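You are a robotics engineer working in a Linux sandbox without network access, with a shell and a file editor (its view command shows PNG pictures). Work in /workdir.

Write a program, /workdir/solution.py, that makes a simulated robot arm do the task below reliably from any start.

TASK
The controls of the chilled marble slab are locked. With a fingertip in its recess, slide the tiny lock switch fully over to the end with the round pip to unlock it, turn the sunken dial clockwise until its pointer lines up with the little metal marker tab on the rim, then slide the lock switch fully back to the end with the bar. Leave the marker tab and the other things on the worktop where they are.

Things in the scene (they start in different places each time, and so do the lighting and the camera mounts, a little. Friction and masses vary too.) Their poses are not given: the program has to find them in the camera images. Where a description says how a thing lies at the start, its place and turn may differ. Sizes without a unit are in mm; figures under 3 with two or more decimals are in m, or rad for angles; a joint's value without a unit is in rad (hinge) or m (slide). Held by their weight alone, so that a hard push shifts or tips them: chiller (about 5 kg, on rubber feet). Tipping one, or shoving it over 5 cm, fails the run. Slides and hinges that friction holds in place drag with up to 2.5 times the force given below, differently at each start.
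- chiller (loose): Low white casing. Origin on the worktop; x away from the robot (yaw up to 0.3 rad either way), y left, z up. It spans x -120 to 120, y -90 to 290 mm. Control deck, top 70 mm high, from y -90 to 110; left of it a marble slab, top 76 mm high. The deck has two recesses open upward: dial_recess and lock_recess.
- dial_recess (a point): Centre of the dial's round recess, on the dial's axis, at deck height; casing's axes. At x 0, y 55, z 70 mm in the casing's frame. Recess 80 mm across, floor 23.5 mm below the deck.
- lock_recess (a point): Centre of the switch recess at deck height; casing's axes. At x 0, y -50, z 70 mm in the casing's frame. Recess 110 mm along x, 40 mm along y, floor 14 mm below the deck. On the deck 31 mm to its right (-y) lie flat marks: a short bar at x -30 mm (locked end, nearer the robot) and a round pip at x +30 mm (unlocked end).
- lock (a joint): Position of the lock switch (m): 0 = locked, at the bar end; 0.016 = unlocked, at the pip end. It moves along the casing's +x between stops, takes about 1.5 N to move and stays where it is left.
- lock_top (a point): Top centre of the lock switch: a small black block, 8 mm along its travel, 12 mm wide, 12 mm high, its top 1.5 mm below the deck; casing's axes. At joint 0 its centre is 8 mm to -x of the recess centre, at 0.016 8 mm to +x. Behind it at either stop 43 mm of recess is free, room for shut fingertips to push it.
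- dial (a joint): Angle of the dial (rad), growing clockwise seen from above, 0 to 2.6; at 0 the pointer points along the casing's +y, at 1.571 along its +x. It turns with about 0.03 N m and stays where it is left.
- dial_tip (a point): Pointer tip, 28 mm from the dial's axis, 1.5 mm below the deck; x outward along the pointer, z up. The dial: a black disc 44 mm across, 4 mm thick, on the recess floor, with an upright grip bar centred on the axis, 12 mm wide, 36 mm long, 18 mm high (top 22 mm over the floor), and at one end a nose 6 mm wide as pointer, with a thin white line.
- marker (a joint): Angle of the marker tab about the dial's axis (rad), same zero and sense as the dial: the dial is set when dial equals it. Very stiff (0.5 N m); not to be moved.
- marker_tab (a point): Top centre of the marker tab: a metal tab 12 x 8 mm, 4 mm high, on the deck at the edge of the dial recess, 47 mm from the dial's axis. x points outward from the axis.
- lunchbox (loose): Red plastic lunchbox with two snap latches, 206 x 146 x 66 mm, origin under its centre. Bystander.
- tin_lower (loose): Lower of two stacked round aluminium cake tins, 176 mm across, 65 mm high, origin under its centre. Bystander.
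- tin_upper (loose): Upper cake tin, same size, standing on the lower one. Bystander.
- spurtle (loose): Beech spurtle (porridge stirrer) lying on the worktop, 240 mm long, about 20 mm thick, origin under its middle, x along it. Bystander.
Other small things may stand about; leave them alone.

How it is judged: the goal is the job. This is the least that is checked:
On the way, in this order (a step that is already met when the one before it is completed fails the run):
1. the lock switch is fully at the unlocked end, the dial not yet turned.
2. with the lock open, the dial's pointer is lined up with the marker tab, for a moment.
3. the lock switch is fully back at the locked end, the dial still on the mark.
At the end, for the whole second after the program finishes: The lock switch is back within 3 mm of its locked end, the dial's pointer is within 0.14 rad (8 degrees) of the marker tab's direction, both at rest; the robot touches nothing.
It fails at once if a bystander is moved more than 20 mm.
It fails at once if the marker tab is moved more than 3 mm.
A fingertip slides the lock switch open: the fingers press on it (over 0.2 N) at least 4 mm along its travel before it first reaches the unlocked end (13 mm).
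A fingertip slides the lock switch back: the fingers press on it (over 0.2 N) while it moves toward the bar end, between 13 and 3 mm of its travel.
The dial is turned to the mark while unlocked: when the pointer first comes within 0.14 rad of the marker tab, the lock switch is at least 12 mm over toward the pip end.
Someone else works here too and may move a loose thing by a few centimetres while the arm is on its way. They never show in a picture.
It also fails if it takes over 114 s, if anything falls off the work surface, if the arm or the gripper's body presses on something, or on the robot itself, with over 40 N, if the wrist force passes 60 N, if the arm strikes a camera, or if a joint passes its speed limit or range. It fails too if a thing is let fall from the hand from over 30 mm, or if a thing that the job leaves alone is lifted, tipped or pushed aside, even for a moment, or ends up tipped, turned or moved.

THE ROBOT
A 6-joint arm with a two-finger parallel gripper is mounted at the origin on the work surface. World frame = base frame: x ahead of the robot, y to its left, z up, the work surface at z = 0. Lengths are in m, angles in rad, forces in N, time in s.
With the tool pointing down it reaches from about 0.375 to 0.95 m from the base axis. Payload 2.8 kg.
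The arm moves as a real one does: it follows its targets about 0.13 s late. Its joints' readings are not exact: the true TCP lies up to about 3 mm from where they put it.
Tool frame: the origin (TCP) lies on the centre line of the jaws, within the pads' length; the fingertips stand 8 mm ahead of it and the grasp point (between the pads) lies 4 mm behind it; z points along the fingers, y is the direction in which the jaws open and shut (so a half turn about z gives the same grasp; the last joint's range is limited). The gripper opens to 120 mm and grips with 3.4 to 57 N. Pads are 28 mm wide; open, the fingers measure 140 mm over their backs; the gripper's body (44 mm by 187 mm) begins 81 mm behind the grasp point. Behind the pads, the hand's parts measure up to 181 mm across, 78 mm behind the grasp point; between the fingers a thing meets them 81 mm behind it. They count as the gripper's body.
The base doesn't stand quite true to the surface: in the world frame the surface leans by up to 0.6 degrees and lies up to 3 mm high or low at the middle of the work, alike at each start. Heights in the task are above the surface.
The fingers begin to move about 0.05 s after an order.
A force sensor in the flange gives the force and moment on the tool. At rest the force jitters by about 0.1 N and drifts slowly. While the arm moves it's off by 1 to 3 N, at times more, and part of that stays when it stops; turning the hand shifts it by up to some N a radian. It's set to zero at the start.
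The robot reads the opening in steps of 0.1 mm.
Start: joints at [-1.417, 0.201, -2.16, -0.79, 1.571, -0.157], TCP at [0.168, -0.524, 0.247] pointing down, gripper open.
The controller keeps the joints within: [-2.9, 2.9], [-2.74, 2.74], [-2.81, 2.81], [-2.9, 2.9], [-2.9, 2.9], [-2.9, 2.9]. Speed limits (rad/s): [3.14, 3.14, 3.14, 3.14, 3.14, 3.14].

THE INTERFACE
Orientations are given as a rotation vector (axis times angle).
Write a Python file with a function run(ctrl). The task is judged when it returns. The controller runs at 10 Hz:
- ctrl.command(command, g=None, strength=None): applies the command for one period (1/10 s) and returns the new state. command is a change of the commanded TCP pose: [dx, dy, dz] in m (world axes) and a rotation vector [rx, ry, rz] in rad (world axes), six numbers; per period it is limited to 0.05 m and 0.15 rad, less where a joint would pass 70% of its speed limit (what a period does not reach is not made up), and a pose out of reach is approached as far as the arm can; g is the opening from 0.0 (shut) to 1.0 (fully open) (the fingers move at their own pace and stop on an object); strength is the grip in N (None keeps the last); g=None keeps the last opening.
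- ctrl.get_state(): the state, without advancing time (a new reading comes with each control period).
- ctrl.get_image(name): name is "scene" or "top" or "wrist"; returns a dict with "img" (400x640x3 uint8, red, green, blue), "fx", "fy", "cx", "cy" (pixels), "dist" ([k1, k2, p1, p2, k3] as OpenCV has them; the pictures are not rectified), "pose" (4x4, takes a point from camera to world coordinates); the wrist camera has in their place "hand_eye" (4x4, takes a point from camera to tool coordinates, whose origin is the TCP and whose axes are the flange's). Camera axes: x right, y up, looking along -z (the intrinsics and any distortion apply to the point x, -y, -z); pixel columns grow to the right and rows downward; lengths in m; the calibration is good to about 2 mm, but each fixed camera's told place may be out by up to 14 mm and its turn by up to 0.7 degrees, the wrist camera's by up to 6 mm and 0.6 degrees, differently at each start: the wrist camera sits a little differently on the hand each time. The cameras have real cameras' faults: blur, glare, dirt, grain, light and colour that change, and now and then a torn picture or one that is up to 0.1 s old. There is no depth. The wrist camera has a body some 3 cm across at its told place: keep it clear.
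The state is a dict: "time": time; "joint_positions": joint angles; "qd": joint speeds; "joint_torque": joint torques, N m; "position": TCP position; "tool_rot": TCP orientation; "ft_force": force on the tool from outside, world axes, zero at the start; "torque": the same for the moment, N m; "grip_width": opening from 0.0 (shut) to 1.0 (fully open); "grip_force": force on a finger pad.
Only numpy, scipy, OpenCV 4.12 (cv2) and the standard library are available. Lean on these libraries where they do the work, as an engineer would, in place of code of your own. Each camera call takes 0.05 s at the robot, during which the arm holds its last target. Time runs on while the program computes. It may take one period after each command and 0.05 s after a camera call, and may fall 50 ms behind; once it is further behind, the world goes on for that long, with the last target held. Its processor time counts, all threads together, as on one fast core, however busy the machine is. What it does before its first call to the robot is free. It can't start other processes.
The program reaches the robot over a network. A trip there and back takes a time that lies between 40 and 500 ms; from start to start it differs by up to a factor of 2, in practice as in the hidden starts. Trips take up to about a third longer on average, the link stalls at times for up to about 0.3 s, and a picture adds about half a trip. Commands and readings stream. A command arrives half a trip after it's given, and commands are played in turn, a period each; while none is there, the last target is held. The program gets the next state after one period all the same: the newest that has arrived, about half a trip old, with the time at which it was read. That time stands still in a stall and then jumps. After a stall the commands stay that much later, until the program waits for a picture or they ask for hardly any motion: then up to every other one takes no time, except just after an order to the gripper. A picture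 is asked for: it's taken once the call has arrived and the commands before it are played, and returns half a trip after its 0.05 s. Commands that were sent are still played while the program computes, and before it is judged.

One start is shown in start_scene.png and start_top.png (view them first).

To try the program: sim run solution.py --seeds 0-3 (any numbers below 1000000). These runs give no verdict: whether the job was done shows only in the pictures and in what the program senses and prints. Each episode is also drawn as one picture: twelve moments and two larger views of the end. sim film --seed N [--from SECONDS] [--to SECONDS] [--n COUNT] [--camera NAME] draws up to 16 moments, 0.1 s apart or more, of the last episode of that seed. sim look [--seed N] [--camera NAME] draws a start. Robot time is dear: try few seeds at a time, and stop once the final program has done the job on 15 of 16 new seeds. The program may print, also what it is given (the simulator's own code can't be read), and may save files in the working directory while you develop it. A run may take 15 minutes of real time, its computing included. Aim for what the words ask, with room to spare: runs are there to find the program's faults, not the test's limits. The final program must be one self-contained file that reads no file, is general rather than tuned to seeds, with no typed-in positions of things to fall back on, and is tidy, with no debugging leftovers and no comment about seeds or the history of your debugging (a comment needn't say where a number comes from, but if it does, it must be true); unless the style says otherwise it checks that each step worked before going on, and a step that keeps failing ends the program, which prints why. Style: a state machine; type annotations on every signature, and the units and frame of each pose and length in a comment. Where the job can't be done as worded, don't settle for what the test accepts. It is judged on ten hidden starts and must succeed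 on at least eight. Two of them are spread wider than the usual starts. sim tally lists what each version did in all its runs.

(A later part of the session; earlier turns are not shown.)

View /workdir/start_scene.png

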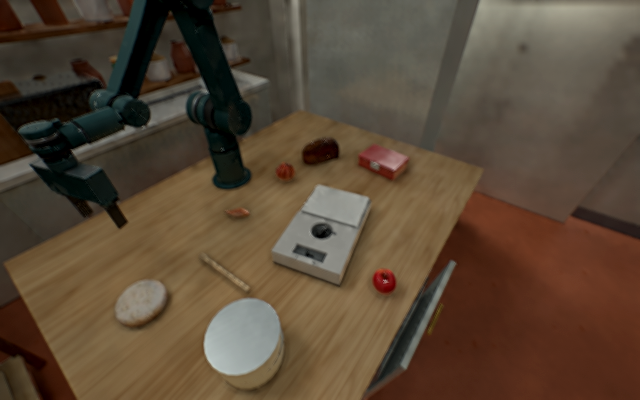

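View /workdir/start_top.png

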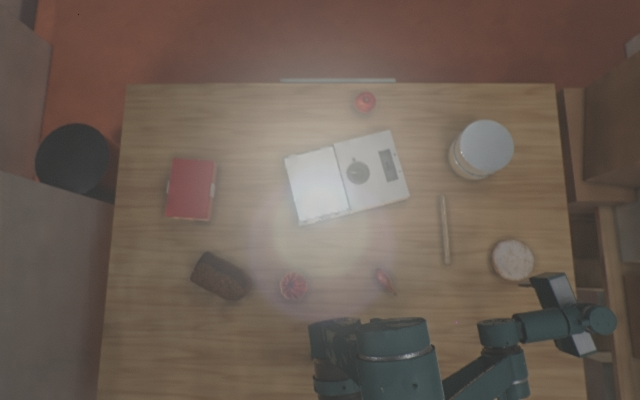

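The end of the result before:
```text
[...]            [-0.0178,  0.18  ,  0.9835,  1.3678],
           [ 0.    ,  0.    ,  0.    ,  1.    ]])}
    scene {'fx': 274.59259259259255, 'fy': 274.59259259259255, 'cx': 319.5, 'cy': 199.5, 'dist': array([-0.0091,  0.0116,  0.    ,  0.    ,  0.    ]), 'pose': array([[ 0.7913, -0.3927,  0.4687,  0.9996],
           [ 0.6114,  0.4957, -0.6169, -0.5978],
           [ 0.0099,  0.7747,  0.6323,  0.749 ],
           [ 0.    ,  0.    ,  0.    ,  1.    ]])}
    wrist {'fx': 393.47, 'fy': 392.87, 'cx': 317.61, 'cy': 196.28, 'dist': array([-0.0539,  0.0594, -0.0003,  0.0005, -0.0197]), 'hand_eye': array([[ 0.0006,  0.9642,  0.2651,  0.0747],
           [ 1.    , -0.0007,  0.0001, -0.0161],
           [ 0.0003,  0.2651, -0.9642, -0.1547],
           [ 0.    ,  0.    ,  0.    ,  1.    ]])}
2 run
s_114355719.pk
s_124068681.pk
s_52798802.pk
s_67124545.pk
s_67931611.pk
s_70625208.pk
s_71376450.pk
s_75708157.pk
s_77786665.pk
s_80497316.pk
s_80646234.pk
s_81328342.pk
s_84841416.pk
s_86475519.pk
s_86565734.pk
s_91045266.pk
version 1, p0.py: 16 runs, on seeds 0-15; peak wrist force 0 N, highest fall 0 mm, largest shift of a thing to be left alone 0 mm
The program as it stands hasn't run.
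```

```bash
cd /workdir; cat > lib0.py <<'E'
import numpy as np, cv2, pickle
from scipy.spatial.transform import Rotation as Rot
def project(im,T,P):
    c=(P-T[:3,3])@T[:3,:3]; x=c[...,0]/-c[...,2]; y=c[...,1]/c[...,2]
    k1,k2,p1,p2,k3=im['dist']; r=x*x+y*y; g=1+r*(k1+r*(k2+r*k3))
    return np.stack([im['fx']*(x*g+2*p1*x*y+p2*(r+2*x*x))+im['cx'],im['fy']*(y*g+p1*(r+2*y*y)+2*p2*x*y)+im['cy']],-1)
def coarse(im):
    res=.004
    xs=np.arange(.2,1.1,res); ys=np.arange(-.65,.65,res)
    X,Y=np.meshgrid(xs,ys,indexing='ij')
    uv=project(im,im['pose'],np.stack([X,Y,X*0+.07],-1)).astype('f4')
    g=cv2.remap(im['img'].min(2).astype('f4'),uv,None,cv2.INTER_LINEAR,borderMode=cv2.BORDER_REPLICATE)
    n=22; a=np.arange(-n,n+1)*res; U,V=np.meshgrid(a,a,indexing='ij')
    n2=26; b=np.arange(-n2,n2+1)*res; U,V=np.meshgrid(a,b,indexing='ij')
    best=[]
    for yaw in np.arange(-.6,.61,.05):
        x=U*np.cos(yaw)+V*np.sin(yaw); y=-U*np.sin(yaw)+V*np.cos(yaw)
        t=np.ones_like(x); t[np.hypot(x,y-.055)<.04]=.1; t[(abs(x)<.055)&(abs(y+.05)<.02)]=.3; t[y<-.09]=.5
        m=cv2.matchTemplate(g,cv2.GaussianBlur(t.astype('f4'),(0,0),1),cv2.TM_CCOEFF_NORMED)
        _,s,_,l=cv2.minMaxLoc(m); cv2.circle(m,l,15,0,-1)
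        best.append((s,xs[l[1]+n],ys[l[0]+n2],yaw,m.max()))
    return max(best)
def down(yaw): return Rot.from_euler('z',yaw)*Rot.from_euler('x',np.pi)
class Arm:
    def __init__(s,c):
        s.c=c; s.s=c.get_state(); s.p=s.s['position'].copy(); s.R=Rot.from_rotvec(s.s['tool_rot']); s.log=[]
    def step(s,p,R,g=None,st=None):
        s.s=s.c.command(np.r_[p-s.p,(R*s.R.inv()).as_rotvec()],g,st); s.p=p.copy(); s.R=R; s.log.append((s.p,R.as_rotvec(),s.s))
    def move(s,p,yaw,v=.25,w=.9,g=None):
        p=np.array(p);p0=s.p;R0=s.R;d=(down(yaw)*R0.inv()).as_rotvec()
        n=int(max(np.linalg.norm(p-p0)/v,np.linalg.norm(d)/w,.4)*10)+1
        for i in range(1,n+1):
            u=i/n;u=u*u*(3-2*u); s.step(p0+(p-p0)*u,Rot.from_rotvec(d*u)*R0,g)
    def wait(s,n,g=None,st=None):
        for i in range(n): s.step(s.p,s.R,g,st)
E
cat > t0.py <<'E'
from lib0 import *
import glob,time
for f in glob.glob('data/s_*'):
    t=time.time();print(np.round(coarse(pickle.load(open(f,'rb'))['top']),3),time.time()-t)
E
python3 t0.py
cat lib0.py > p1.py; cat >> p1.py <<'E'
def run(ctrl):
    np.set_printoptions(precision=4,suppress=True)
    a=Arm(ctrl); top=ctrl.get_image('top'); s,x,y,yaw,_=coarse(top); print(s,x,y,yaw)
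    V=[]
    def pic():
        a.wait(4); im=ctrl.get_image('wrist'); a.wait(1); V.append((im,a.s)); print(a.s['time'],(a.s['position']-a.p)*1e3,(Rot.from_rotvec(a.s['tool_rot'])*a.R.inv()).as_rotvec(),a.s['ft_force'],a.s['joint_positions'])
    a.move([x,y,.25],yaw); pic()
    a.move([x,y,.16],yaw); pic()
    a.move([x,y,.16],yaw+1.57); pic()
    a.move([x,y,.16],yaw);a.move([x,y,.16],yaw-1.57); pic()
    a.move([x,y,.12],yaw); pic()
    a.wait(12,0.); pic()
    pickle.dump((V,a.log,(x,y,yaw)),open(f"/workdir/data/w_{int(x*1000)}_{int(y*1000)}.pk",'wb'))
E
```

```text
[ 0.96   0.568 -0.226  0.05   0.609] 0.03227114677429199
[ 0.945  0.596 -0.022 -0.25   0.685] 0.027849197387695312
[ 0.952  0.488 -0.05   0.25   0.506] 0.027562379837036133
[ 0.962  0.564 -0.058 -0.15   0.594] 0.02678680419921875
[0.959 0.504 0.038 0.15  0.567] 0.026575565338134766
[ 0.935  0.608 -0.002 -0.2    0.463] 0.026091575622558594
[ 0.964  0.64  -0.174 -0.05   0.407] 0.02643561363220215
[ 0.927  0.56   0.03  -0.3    0.581] 0.026282310485839844
[0.932 0.62  0.014 0.15  0.5  ] 0.02622222900390625
[ 0.951  0.624 -0.142 -0.2    0.453] 0.026203393936157227
[ 0.931  0.596 -0.062 -0.25   0.53 ] 0.02613043785095215
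[0.936 0.648 0.034 0.2   0.512] 0.02620840072631836
[ 0.951  0.58  -0.182 -0.25   0.61 ] 0.026365280151367188
[ 0.953  0.616 -0.122 -0.3    0.39 ] 0.02673935890197754
[ 0.939  0.632  0.118 -0.15   0.515] 0.026388168334960938
[ 0.937  0.632 -0.13  -0.15   0.508] 0.026589632034301758
```

```bash
cd /workdir; sim run p1.py --seeds 0-2; python3 -c "
import cv2,numpy as np,glob,pickle
for k,f in enumerate(sorted(glob.glob('data/w_*'))):
  V=pickle.load(open(f,'rb'))[0]; im=[v[0]['img'][...,::-1] for v in V]
  cv2.imwrite(f'm{k}.png',np.vstack([np.hstack(im[i:i+2]) for i in range(0,6,2)]))"
```

View /workdir/m0.png

View /workdir/m1.png

View /workdir/m2.png

```text
seed 0: ran (20.97 s)
  peaks (forces smoothed over 0.04 s; joint_speed as a share of its limit): {'wrist_N': 1.91, 'joint_speed': 0.41}
  printed:
    0.9532274007797241 0.6160000000000003 -0.12199999999999955 -0.2999999999999997
    4.2167 [ 0.1054 -1.493   1.0705] [-0.0023 -0.0044 -0.0005] [-6.8748 -1.9602 -0.611 ] [-0.3352  0.3474 -1.9387 -0.7202  1.5701 -0.0347]
    5.9333 [ 0.4123 -0.964   1.2657] [-0.0023 -0.0046  0.0005] [-6.558  -1.7146 -0.4884] [-0.3343  0.5205 -2.006  -0.9608  1.5702 -0.0348]
    8.9083 [-0.4529 -0.8803  0.3583] [ 0.0046 -0.0009  0.0003] [ -6.9624 -12.6461  -0.0975] [-0.3366  0.5204 -2.005  -0.9539  1.5754 -1.6069]
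    13.8 [ 0.179 -1.227  1.035] [-0.0045  0.0021 -0.0001] [ 3.2439 -2.0723 -0.3394] [-0.3332  0.5205 -2.0017 -0.9509  1.5658  1.5369]
    16.825 [ 0.4421 -0.2533  1.1297] [-0.0023 -0.0044  0.0016] [-6.6806 -1.5994 -0.468 ] [-0.3331  0.6098 -2.0182 -1.0621  1.57   -0.0347]
    19.2417 [ 0.2023 -1.2104  1.0826] [-0.0022 -0.0045 -0.0001] [-6.9793 -2.2202 -0.7554] [-0.3348  0.6098 -2.0184 -1.0624  1.5702 -0.0347]
seed 1: ran (22.24 s)
  peaks (forces smoothed over 0.04 s; joint_speed as a share of its limit): {'wrist_N': 2.94, 'joint_speed': 0.41}
  printed:
    0.9519520401954651 0.48800000000000027 -0.04999999999999949 0.2500000000000008
    4.2 [ 0.1116 -1.4687  1.0964] [ 0.0002 -0.005  -0.0005] [ 0.752   7.6473 -0.5094] [-0.2824  0.0631 -2.3133 -0.8104  1.5724 -0.532 ]
    6.2667 [ 0.3063 -0.8929  1.0673] [ 0.0009 -0.005   0.0005] [0.4554 7.2523 0.3   ] [-0.2815  0.3157 -2.4013 -1.1507  1.5731 -0.532 ]
    9.4333 [-0.2237 -0.9259  0.3097] [0.0051 0.002  0.0004] [-5.6317  8.4364  0.1838] [-0.2829  0.3149 -2.3975 -1.1382  1.5752 -2.1033]
    14.4583 [ 0.6895 -1.3007  2.0439] [-0.0054 -0.0027 -0.    ] [-0.5331  0.3095 -0.5098] [-0.2789  0.3135 -2.3985 -1.1453  1.5664  1.0411]
    17.6667 [ 0.1163 -0.9798  0.9023] [ 0.0006 -0.0044  0.0003] [ 0.9399  7.5255 -0.0572] [-0.2816  0.4501 -2.4178 -1.3012  1.5726 -0.5319]
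    20.3833 [ 0.1708 -1.1985  0.9703] [ 0.0005 -0.0047 -0.    ] [1.3083 7.493  0.2694] [-0.2819  0.4501 -2.4178 -1.3015  1.5726 -0.5319]
seed 2: ran (22.15 s)
  peaks (forces smoothed over 0.04 s; joint_speed as a share of its limit): {'wrist_N': 2.15, 'joint_speed': 0.41}
  printed:
    0.9507630467414856 0.5800000000000003 -0.1819999999999996 -0.24999999999999967
    4.2 [ 0.1971 -1.0997  1.0792] [-0.0022 -0.0045  0.0002] [-0.4556  0.5564  1.106 ] [-0.4479  0.3083 -1.9968 -0.7394  1.5708 -0.1981]
    6.1167 [ 0.354  -1.0447  1.1724] [-0.0022 -0.0046  0.0004] [-0.1713  1.611   0.5301] [-0.4477  0.4902 -2.0662 -0.9906  1.5708 -0.1981]
    9.35 [-0.0819 -0.9527  0.4759] [ 0.005  -0.0011  0.0002] [-2.261   1.6274 -0.2185] [-0.4498  0.4902 -2.0635 -0.9817  1.5757 -1.77  ]
    14.3583 [-0.1206 -1.0895  0.7271] [-0.0043  0.0025 -0.0001] [-0.1872 -0.9854 -0.1631] [-0.4462  0.4902 -2.0629 -0.982   1.5659  1.3739]
    17.65 [ 0.4606 -0.4617  1.1208] [-0.002  -0.0045  0.0013] [ 0.28    1.2    -0.2438] [-0.4468  0.584  -2.0788 -1.0969  1.5709 -0.1981]
    20.3167 [ 0.1728 -1.2123  1.0678] [-0.002  -0.0045 -0.    ] [-0.1796  1.8278  0.1674] [-0.4481  0.584  -2.0789 -1.0971  1.5709 -0.1981]
seed 0 drawn, picture: /workdir/pics/film_19_0.png
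seed 1 drawn, picture: /workdir/pics/film_19_1.png
seed 2 drawn, picture: /workdir/pics/film_19_2.png
3 run
```

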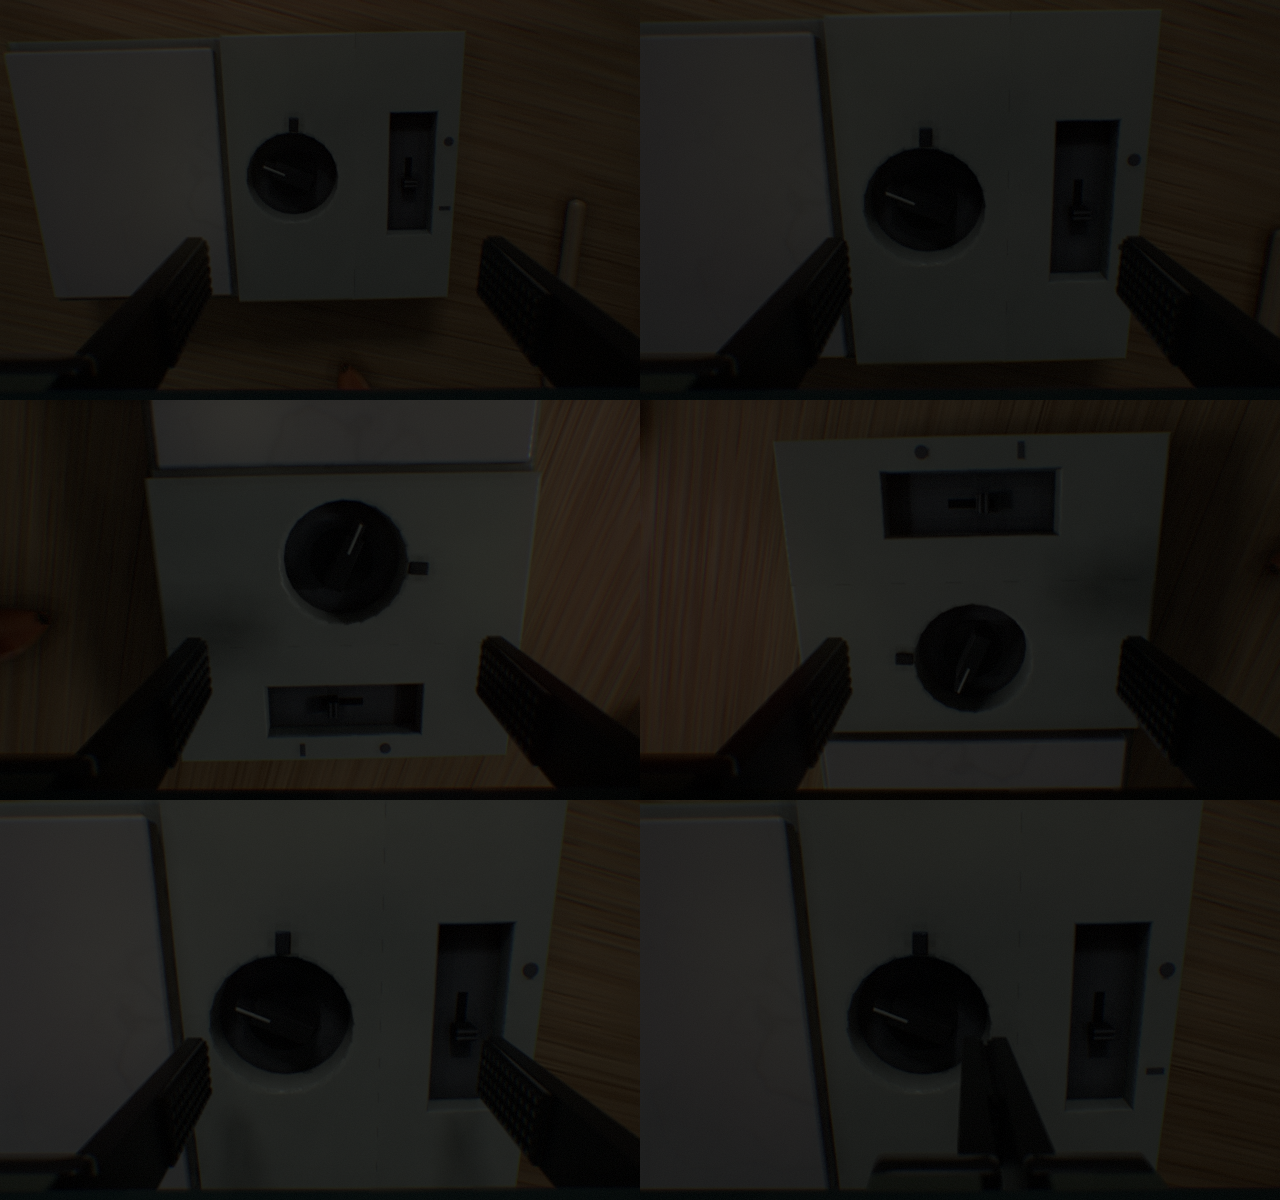

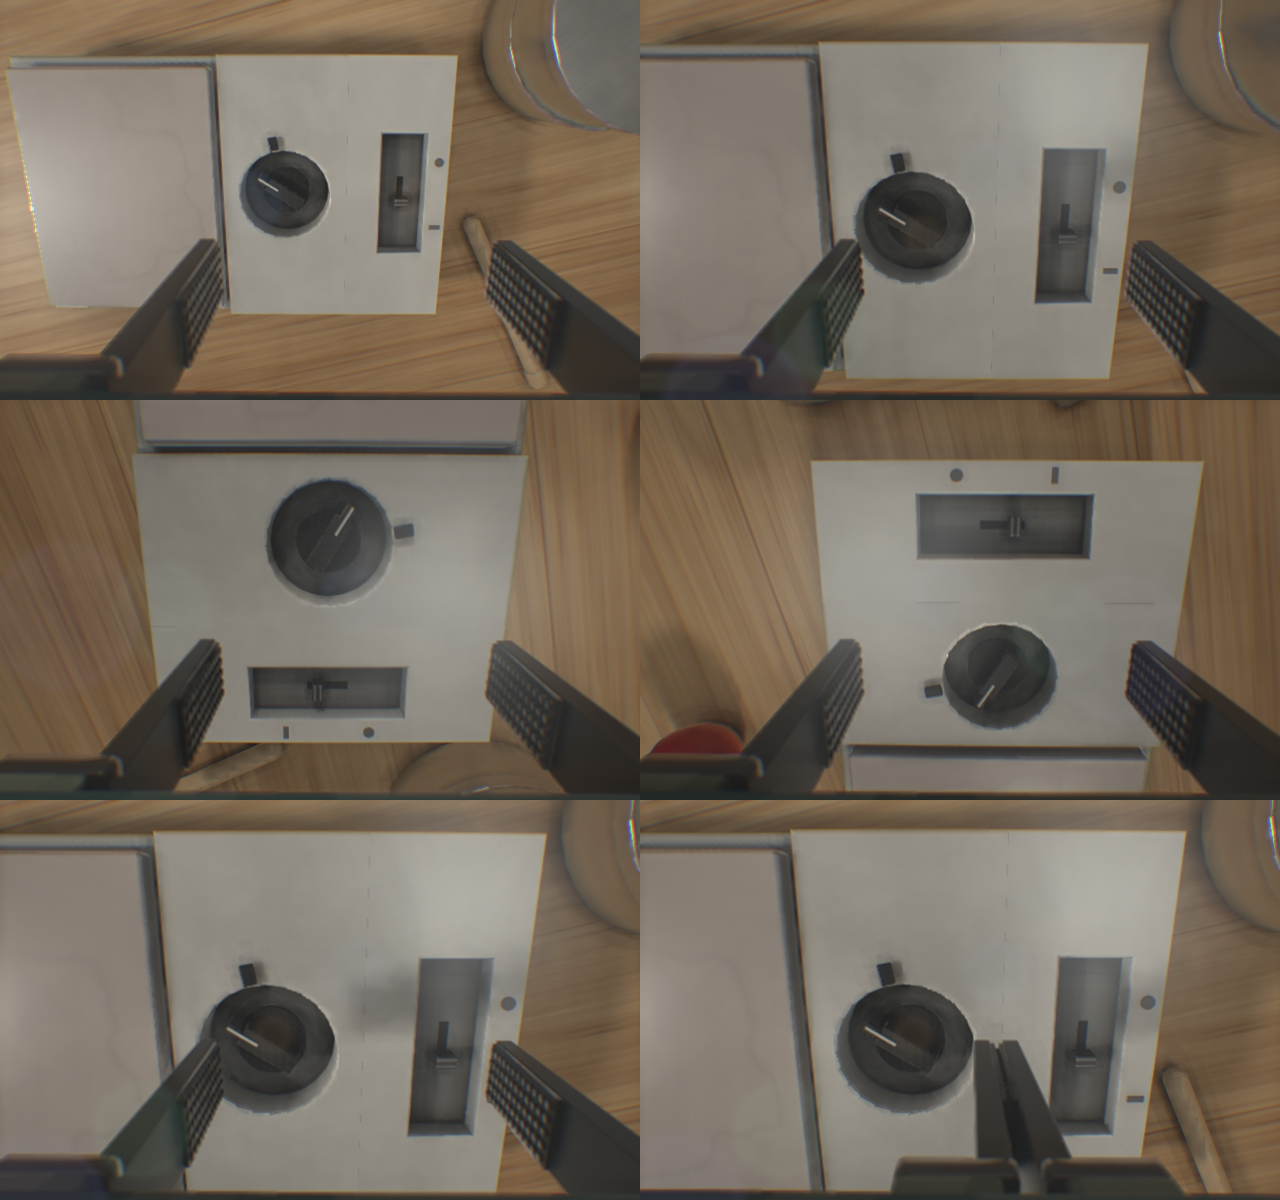

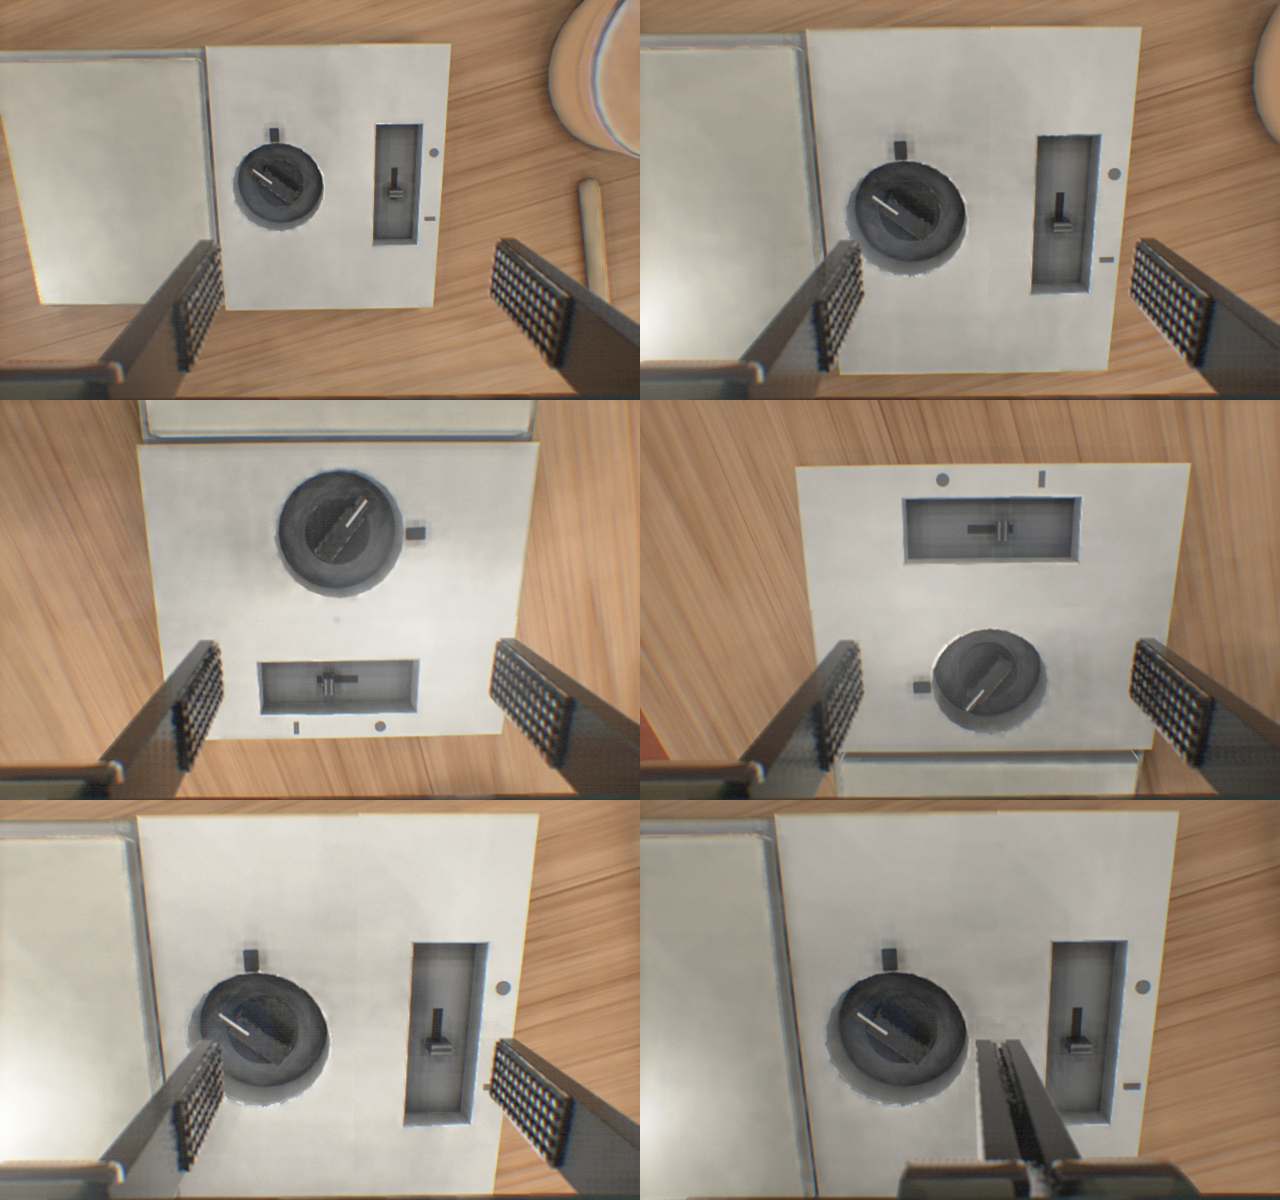

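```bash
cd /workdir; cat > head.py <<'E'
"""Unlock the chiller's controls, turn its dial to the marker tab, and lock them again.

Units: lengths in m, angles in rad, forces in N, times in s, unless a comment says otherwise.
Frames:
  world   the robot's base frame.
  tool    origin at the TCP, z along the fingers, y across the jaws.
  camera  x right, y up, looking along -z.
  deck    the casing's axes, with the origin raised to the top of the control deck.
A pose named a_from_b is a 4x4 matrix that takes points from frame b to frame a.
Dial and marker angles grow clockwise, seen from above, from the deck's +y.
"""
from dataclasses import dataclass
from enum import Enum, auto
from typing import Any, Callable, Optional, Sequence

import cv2
import numpy as np
from scipy.ndimage import gaussian_filter1d, uniform_filter1d
from scipy.optimize import least_squares
from scipy.spatial.transform import Rotation

cv2.setNumThreads(1)

# The chiller: m, deck frame.
DECK_HEIGHT = 0.070                       # above the worktop
DECK_HALF_X = 0.120
DECK_Y_MIN, DECK_Y_MAX = -0.090, 0.110
DIAL_CENTRE = np.array([0.0, 0.055, 0.0])
DIAL_RECESS_RADIUS = 0.040
DIAL_RECESS_DEPTH = 0.0235
GRIP_BAR_WIDTH = 0.012
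CONTROL_TOP = -0.0015                     # z of the tops of the switch and the grip bar
TAB_RADIUS, TAB_WIDTH, TAB_HEIGHT = 0.047, 0.008, 0.004
LOCK_CENTRE = np.array([0.0, -0.050, 0.0])
LOCK_RECESS_HALF = (0.055, 0.020)
LOCK_RECESS_DEPTH = 0.014
SWITCH_HALF = (0.004, 0.006)
SWITCH_STOP = 0.008                       # the switch's centre travels from -this (locked) to +this
PIP_CENTRE = np.array([0.030, -0.081, 0.0])
PIP_RADIUS = 0.004
BAR_CENTRE = np.array([-0.030, -0.081, 0.0])
BAR_HALF = (0.002, 0.005)

# The gripper: m, tool frame.
FULL_OPENING = 0.120
TIP_AHEAD = 0.008
PAD_HALF_WIDTH = 0.014
FINGER_THICKNESS = 0.010


class StepFailed(Exception):
    """A step did not work; the message says why."""


# ---------------------------------------------------------------- geometry

def make_pose(rotation: Rotation, position: Sequence[float]) -> np.ndarray:
    """Pose of a frame with the given rotation and position (m) in its parent frame."""
    pose = np.eye(4)
    pose[:3, :3] = rotation.as_matrix()
    pose[:3, 3] = position
    return pose


def transform(a_from_b: np.ndarray, points: np.ndarray) -> np.ndarray:
    """Points (..., 3; m) of frame b, expressed in frame a."""
    return points @ a_from_b[:3, :3].T + a_from_b[:3, 3]


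def nudged(pose: np.ndarray, change: np.ndarray) -> np.ndarray:
    """The pose after a shift (m) and a rotation vector (rad), both in its own axes."""
    return pose @ make_pose(Rotation.from_rotvec(change[3:]), change[:3])


def grid(xs: np.ndarray, ys: np.ndarray, z: float) -> np.ndarray:
    """Points (len(xs), len(ys), 3; m) of a level grid, in the frame of the arguments."""
    return np.stack(np.broadcast_arrays(xs[:, None], ys[None, :], z), axis=-1)


def dial_grid(angles: np.ndarray, radii: np.ndarray, z: float) -> np.ndarray:
    """Points (len(angles), len(radii), 3; m, deck frame) around the dial's axis."""
    outward = np.stack([np.sin(angles), np.cos(angles), np.zeros_like(angles)], axis=-1)
    return DIAL_CENTRE + [0.0, 0.0, z] + outward[:, None] * radii[None, :, None]


# ---------------------------------------------------------------- pictures

class Picture:
    """A camera picture that is sampled at points in space; what it doesn't show reads NaN."""

    def __init__(self, shot: dict[str, Any]) -> None:
        self.pixels = shot["img"].astype(np.float32)
        self.focal = np.array([shot["fx"], shot["fy"]])      # pixels
        self.centre = np.array([shot["cx"], shot["cy"]])     # pixels
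        self.distortion = shot["dist"]

    def project(self, points: np.ndarray) -> np.ndarray:
        """Pixels of points (m, camera frame); cv2.projectPoints is too slow for dense grids."""
        x, y = -points[..., 0] / points[..., 2], points[..., 1] / points[..., 2]
        k1, k2, p1, p2, k3 = self.distortion
        r2 = np.minimum(x * x + y * y, 2.0)   # the lens model folds back far outside the picture
        radial = 1 + r2 * (k1 + r2 * (k2 + r2 * k3))
        bent = np.stack([x * radial + 2 * p1 * x * y + p2 * (r2 + 2 * x * x),
                         y * radial + 2 * p2 * x * y + p1 * (r2 + 2 * y * y)], axis=-1)
        return bent * self.focal + self.centre

    def sample(self, frame_from_camera: np.ndarray, points: np.ndarray) -> np.ndarray:
        """Colours (rows, columns, 3) at points (rows, columns, 3; m) given in any one frame."""
        where = self.project(transform(np.linalg.inv(frame_from_camera), points))
        return cv2.remap(self.pixels, where.astype(np.float32), None, cv2.INTER_LINEAR,
                         borderValue=(np.nan,) * 3)


class WristPicture(Picture):
    """A wrist picture with the hand blanked out, and the tool's pose when it was taken."""

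    def __init__(self, shot: dict[str, Any], state: dict[str, Any]) -> None:
        super().__init__(shot)
        self.world_from_tool = make_pose(Rotation.from_rotvec(state["tool_rot"]), state["position"])
        self.told_tool_from_camera = np.asarray(shot["hand_eye"])
        margin = 0.007                        # m, allows for the camera's uncertain mount
        inner = state["grip_width"] * FULL_OPENING / 2 - margin
        outer = inner + FINGER_THICKNESS + 2 * margin
        side = PAD_HALF_WIDTH + margin
        # The two fingers and the body, as x, y and z ranges: m, tool frame.
        for box in (((-side, side), (inner, outer), (-0.085, TIP_AHEAD)),
                    ((-side, side), (-outer, -inner), (-0.085, TIP_AHEAD)),
                    ((0.0, 0.030), (-0.095, 0.095), (-0.090, -0.080))):
            corners = np.stack(np.meshgrid(*box), axis=-1).reshape(-1, 3)
            outline = self.project(transform(np.linalg.inv(self.told_tool_from_camera), corners))
            cv2.fillConvexPoly(self.pixels, cv2.convexHull(outline.astype(np.int32)), (np.nan,) * 3)


# ---------------------------------------------------------------- finding the deck

def search_deck(picture: Picture, world_from_camera: np.ndarray, centre: Sequence[float],
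                reach: float, cell: float) -> np.ndarray:
    """Rough world_from_deck, by matching the pattern of the two dark recesses.

    Searches within reach (m) of centre (m, world frame, at deck height), in cells of cell (m).
    """
    span = np.arange(-reach, reach, cell)
    plan = grid(centre[0] + span, centre[1] + span, centre[2])
    whiteness = picture.sample(world_from_camera, plan).min(axis=2)
    whiteness = np.nan_to_num(whiteness, nan=np.nanmedian(whiteness))
    half = round(0.1 / cell)
    offsets = np.arange(-half, half + 1) * cell
    best_score, best_pose = -1.0, np.eye(4)
    for yaw in np.arange(-0.7, 0.71, 0.04):
        turn = Rotation.from_euler("z", yaw)
        local = grid(offsets, offsets, 0.0) @ turn.as_matrix()
        pattern = np.ones(local.shape[:2], np.float32)
        pattern[np.linalg.norm(local - DIAL_CENTRE, axis=2) < DIAL_RECESS_RADIUS] = 0.1
        pattern[(np.abs(local - LOCK_CENTRE)[..., :2] < LOCK_RECESS_HALF).all(axis=2)] = 0.3
        pattern[local[..., 1] < DECK_Y_MIN] = 0.5
        scores = cv2.matchTemplate(whiteness, cv2.GaussianBlur(pattern, (0, 0), 1), cv2.TM_CCOEFF_NORMED)
        _, score, _, (column, row) = cv2.minMaxLoc(scores)
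        if score > best_score:
            best_score, best_pose = score, make_pose(turn, plan[row + half, column + half])
    if best_score < 0.6:
        raise StepFailed(f"the control deck is not in the picture (match {best_score:.2f})")
    print('  match', round(best_score,2)) #DBG
    return best_pose


def circle_edge(centre: np.ndarray, radius: float, count: int, depth: float) -> np.ndarray:
    """Rows of OUTLINE for a round recess or mark (m, deck frame)."""
    angles = np.linspace(0, 2 * np.pi, count, endpoint=False)
    outward = np.column_stack([np.cos(angles), np.sin(angles), np.zeros(count)])
    return np.column_stack([centre + radius * outward, -outward, np.full(count, depth)])


def straight_edge(middle: np.ndarray, normal: np.ndarray, length: float, count: int,
                  depth: float) -> np.ndarray:
    """Rows of OUTLINE for a straight edge (m, deck frame), keeping clear of its ends."""
    along = np.linspace(-length / 2, length / 2, count + 2)[1:-1, None] * np.cross(normal, [0, 0, 1])
    return np.column_stack([middle + along, np.tile(normal, (count, 1)), np.full(count, depth)])


def deck_outline() -> np.ndarray:
    """The deck's edges: rows of point (m, deck frame), normal away from the white, drop (m)."""
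    x, y, _ = np.eye(3)
    half_x, half_y = LOCK_RECESS_HALF
    edges = [circle_edge(DIAL_CENTRE, DIAL_RECESS_RADIUS, 60, DIAL_RECESS_DEPTH),
             circle_edge(PIP_CENTRE, PIP_RADIUS, 12, 0.0),
             straight_edge(DECK_Y_MIN * y, -y, 2 * DECK_HALF_X, 30, DECK_HEIGHT)]
    for sign in (-1, 1):
        edges += [straight_edge(sign * DECK_HALF_X * x + (DECK_Y_MIN + DECK_Y_MAX) / 2 * y, sign * x,
                                DECK_Y_MAX - DECK_Y_MIN, 24, DECK_HEIGHT),
                  straight_edge(LOCK_CENTRE + sign * half_x * x, -sign * x, 2 * half_y, 8, LOCK_RECESS_DEPTH),
                  straight_edge(LOCK_CENTRE + sign * half_y * y, -sign * y, 2 * half_x, 18, LOCK_RECESS_DEPTH),
                  straight_edge(BAR_CENTRE + sign * BAR_HALF[0] * x, -sign * x, 2 * BAR_HALF[1], 3, 0.0)]
    return np.vstack(edges)


OUTLINE = deck_outline()


@dataclass
class Sighting:
    """The deck's edges as found in one wrist picture."""
    picture: WristPicture
    points: np.ndarray      # (n, 3) model points: m, deck frame
    normals: np.ndarray     # (n, 3) their edge normals: deck frame
    rays: np.ndarray        # (n, 3) directions in which the edges were seen: camera frame

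    def misses(self, deck_from_camera: np.ndarray) -> np.ndarray:
        """How far (m, in the deck's plane) each edge was seen from where this pose puts it."""
        eye, rays = deck_from_camera[:3, 3], self.rays @ deck_from_camera[:3, :3].T
        hits = eye - rays * eye[2] / rays[:, 2:]
        return np.sum((hits - self.points) * self.normals, axis=1)

    def agreement(self, deck_from_camera: np.ndarray) -> float:
        """Share of the edges that fit this pose, along the deck axis where it is lower."""
        weights = self.normals[:, :2] ** 2
        return float(np.min((np.abs(self.misses(deck_from_camera)) < 0.001) @ weights / weights.sum(axis=0)))


def find_edges(picture: WristPicture, deck_from_camera: np.ndarray, reach: float) -> Sighting:
    """Look for each of the deck's edges within reach (m) of where the pose puts it."""
    eye = deck_from_camera[:3, 3]
    # A wall that faces the camera blends into the deck, so its edge is left out.
    wall_width = np.sum((eye - OUTLINE[:, :3]) * OUTLINE[:, 3:6], axis=1) * OUTLINE[:, 6] / eye[2]
    points, normals = np.hsplit(OUTLINE[wall_width < 0.0004, :6], 2)
    across = np.arange(-reach, reach, 0.0001)
    lines = points[:, None] + across[None, :, None] * normals[:, None]
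    tangents = np.cross(normals, [0, 0, 1])[:, None]
    colours = sum(picture.sample(deck_from_camera, lines + shift * tangents) for shift in (-0.0007, 0, 0.0007))
    seen = np.isfinite(colours).all(axis=(1, 2))
    if seen.sum() < 30:
        raise StepFailed("too little of the deck is in view")
    # Blue tells the white deck from the wood as well as from the recesses.
    slopes = gaussian_filter1d(colours[seen, :, 2], 5, axis=1, order=1, mode="nearest")
    found = points[seen] + across[slopes.argmin(axis=1), None] * normals[seen]
    return Sighting(picture, points[seen], normals[seen], transform(np.linalg.inv(deck_from_camera), found))


def robust_fit(misses: Callable[[np.ndarray], np.ndarray], spread: np.ndarray, noise: float) -> np.ndarray:
    """Parameters, expected within spread of zero, that bring most misses (m) down to noise (m)."""
    def residuals(scaled: np.ndarray) -> np.ndarray:
        errors = misses(scaled * spread) / noise
        return np.concatenate([np.sign(errors) * np.sqrt(np.log1p(errors ** 2)), scaled])

    return least_squares(residuals, np.zeros(len(spread)), ftol=1e-5, max_nfev=40).x * spread


def fit_picture(picture: WristPicture, deck_from_camera: np.ndarray,
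                spread: np.ndarray) -> tuple[np.ndarray, Sighting]:
    """Refine deck_from_camera on the edges; spread is the doubt in it (3 m, 3 rad; deck frame)."""
    for reach in (0.007, 0.004, 0.0025):
        sighting = find_edges(picture, deck_from_camera, reach)
        change = robust_fit(lambda c: sighting.misses(nudged(np.eye(4), c) @ deck_from_camera),
                            spread, reach / 6)
        deck_from_camera = nudged(np.eye(4), change) @ deck_from_camera
    agreement = sighting.agreement(deck_from_camera)
    print('  edges', len(sighting.points), round(agreement,2)) #DBG
    if agreement < 0.7:
        raise StepFailed(f"only {agreement:.0%} of the deck's edges are where they should be")
    return deck_from_camera, sighting


def camera_over_deck(world_from_deck: np.ndarray, picture: WristPicture,
                     tool_from_camera: np.ndarray) -> np.ndarray:
    """deck_from_camera at the moment of the picture."""
    return np.linalg.inv(world_from_deck) @ picture.world_from_tool @ tool_from_camera


def calibrate(sightings: Sequence[Sighting], world_from_deck: np.ndarray) -> tuple[np.ndarray, np.ndarray]:
    """world_from_deck and tool_from_camera that explain sightings from several directions."""
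    told = sightings[0].picture.told_tool_from_camera

    def cameras(change: np.ndarray) -> list[np.ndarray]:
        deck, mount = nudged(world_from_deck, change[:6]), nudged(told, change[6:])
        return [camera_over_deck(deck, s.picture, mount) for s in sightings]

    def misses(change: np.ndarray) -> np.ndarray:
        return np.concatenate([s.misses(camera) for s, camera in zip(sightings, cameras(change))])

    change = robust_fit(misses, np.repeat([0.02, 0.03, 0.004, 0.007], 3), 0.001)
    agreement = min(s.agreement(camera) for s, camera in zip(sightings, cameras(change)))
    print('  calib', np.round(change[6:]*1e3,1), [round(s.agreement(c),2) for s, c in zip(sightings, cameras(change))], np.median(abs(misses(change)))*1e3, nudged(world_from_deck, change[:6])[:3,2:].T.round(4).ravel()) #DBG
    if agreement < 0.6:
        raise StepFailed("the views of the deck disagree; it may have been moved")
    return nudged(world_from_deck, change[:6]), nudged(told, change[6:])

E
cat > t1.py <<'E'
from head import *
import glob,pickle,time
rows=[]
for f in sorted(glob.glob('data/w_*')):
    V,_,(x,y,yaw)=pickle.load(open(f,'rb')); S=[];row=[]
    for im,s in V:
        t=time.process_time();p=WristPicture(im,s); W=p.world_from_tool@p.told_tool_from_camera
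        D=search_deck(p,W,(x,y,.07),.19,.003)
        C,si=fit_picture(p,np.linalg.inv(D)@W,np.array([.01,.01,.005,.01,.01,.05])); S.append(si)
        D=W@np.linalg.inv(C); print(D[:3,3].round(4),Rotation.from_matrix(D[:3,:3]).as_rotvec().round(4),time.process_time()-t)
        a=np.nan_to_num(p.sample(C,grid(np.arange(.03,-.03,-.00015),np.arange(-.034,-.066,-.00015),-.0015))); row.append(np.clip(a/np.median(a)*130,0,255)[...,::-1])
    rows.append(np.hstack(row));t=time.process_time()
    calibrate(S,D);print(time.process_time()-t);calibrate(S[1:4],D)
cv2.imwrite('m.png',np.vstack(rows))
E
python3 t1.py
```

View /workdir/m.png

```text
  match 0.94
  edges 137 1.0
[ 0.4923 -0.0671  0.0662] [-0.0005  0.0093  0.2699] 0.04874493599999996
  match 0.93
  edges 99 1.0
[ 0.4922 -0.0669  0.0663] [2.000e-04 9.100e-03 2.693e-01] 0.043126610000000065
  match 0.8
  edges 55 1.0
[ 0.4959 -0.0762  0.0679] [0.0097 0.0095 0.2696] 0.04178452899999996
  match 0.86
  edges 101 0.98
[ 0.4994 -0.0653  0.0659] [0.0067 0.0011 0.2716] 0.04132641800000014
  match 0.86
  edges 74 0.94
[ 0.494  -0.0685  0.0663] [-8.200e-03 -2.000e-04  2.709e-01] 0.04550873200000005
  match 0.88
  edges 81 0.94
[ 0.4935 -0.0673  0.0662] [-0.0099  0.0103  0.2695] 0.04573820299999998
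  calib [ 0.9  3.4  0.2  3.9 -8.7 -1.6] [0.97, 0.51, 0.13, 0.98, 0.56, 0.77] 0.41261826125692236 [ 0.0109 -0.0017  0.9999  0.4979 -0.07    0.0659]
/workdir/t1.py:11: RuntimeWarning: divide by zero encountered in divide
  a=np.nan_to_num(p.sample(C,grid(np.arange(.03,-.03,-.00015),np.arange(-.034,-.066,-.00015),-.0015))); row.append(np.clip(a/np.median(a)*130,0,255)[...,::-1])
/workdir/t1.py:11: RuntimeWarning: invalid value encountered in divide
  a=np.nan_to_num(p.sample(C,grid(np.arange(.03,-.03,-.00015),np.arange(-.034,-.066,-.00015),-.0015))); row.append(np.clip(a/np.median(a)*130,0,255)[...,::-1])
Traceback (most recent call last):
  File "/workdir/t1.py", line 13, in <module>
    calibrate(S,D);print(time.process_time()-t);calibrate(S[1:4],D)
    ~~~~~~~~~^^^^^
  File "/workdir/head.py", line 283, in calibrate
    raise StepFailed("the views of the deck disagree; it may have been moved")
head.StepFailed: the views of the deck disagree; it may have been moved
```

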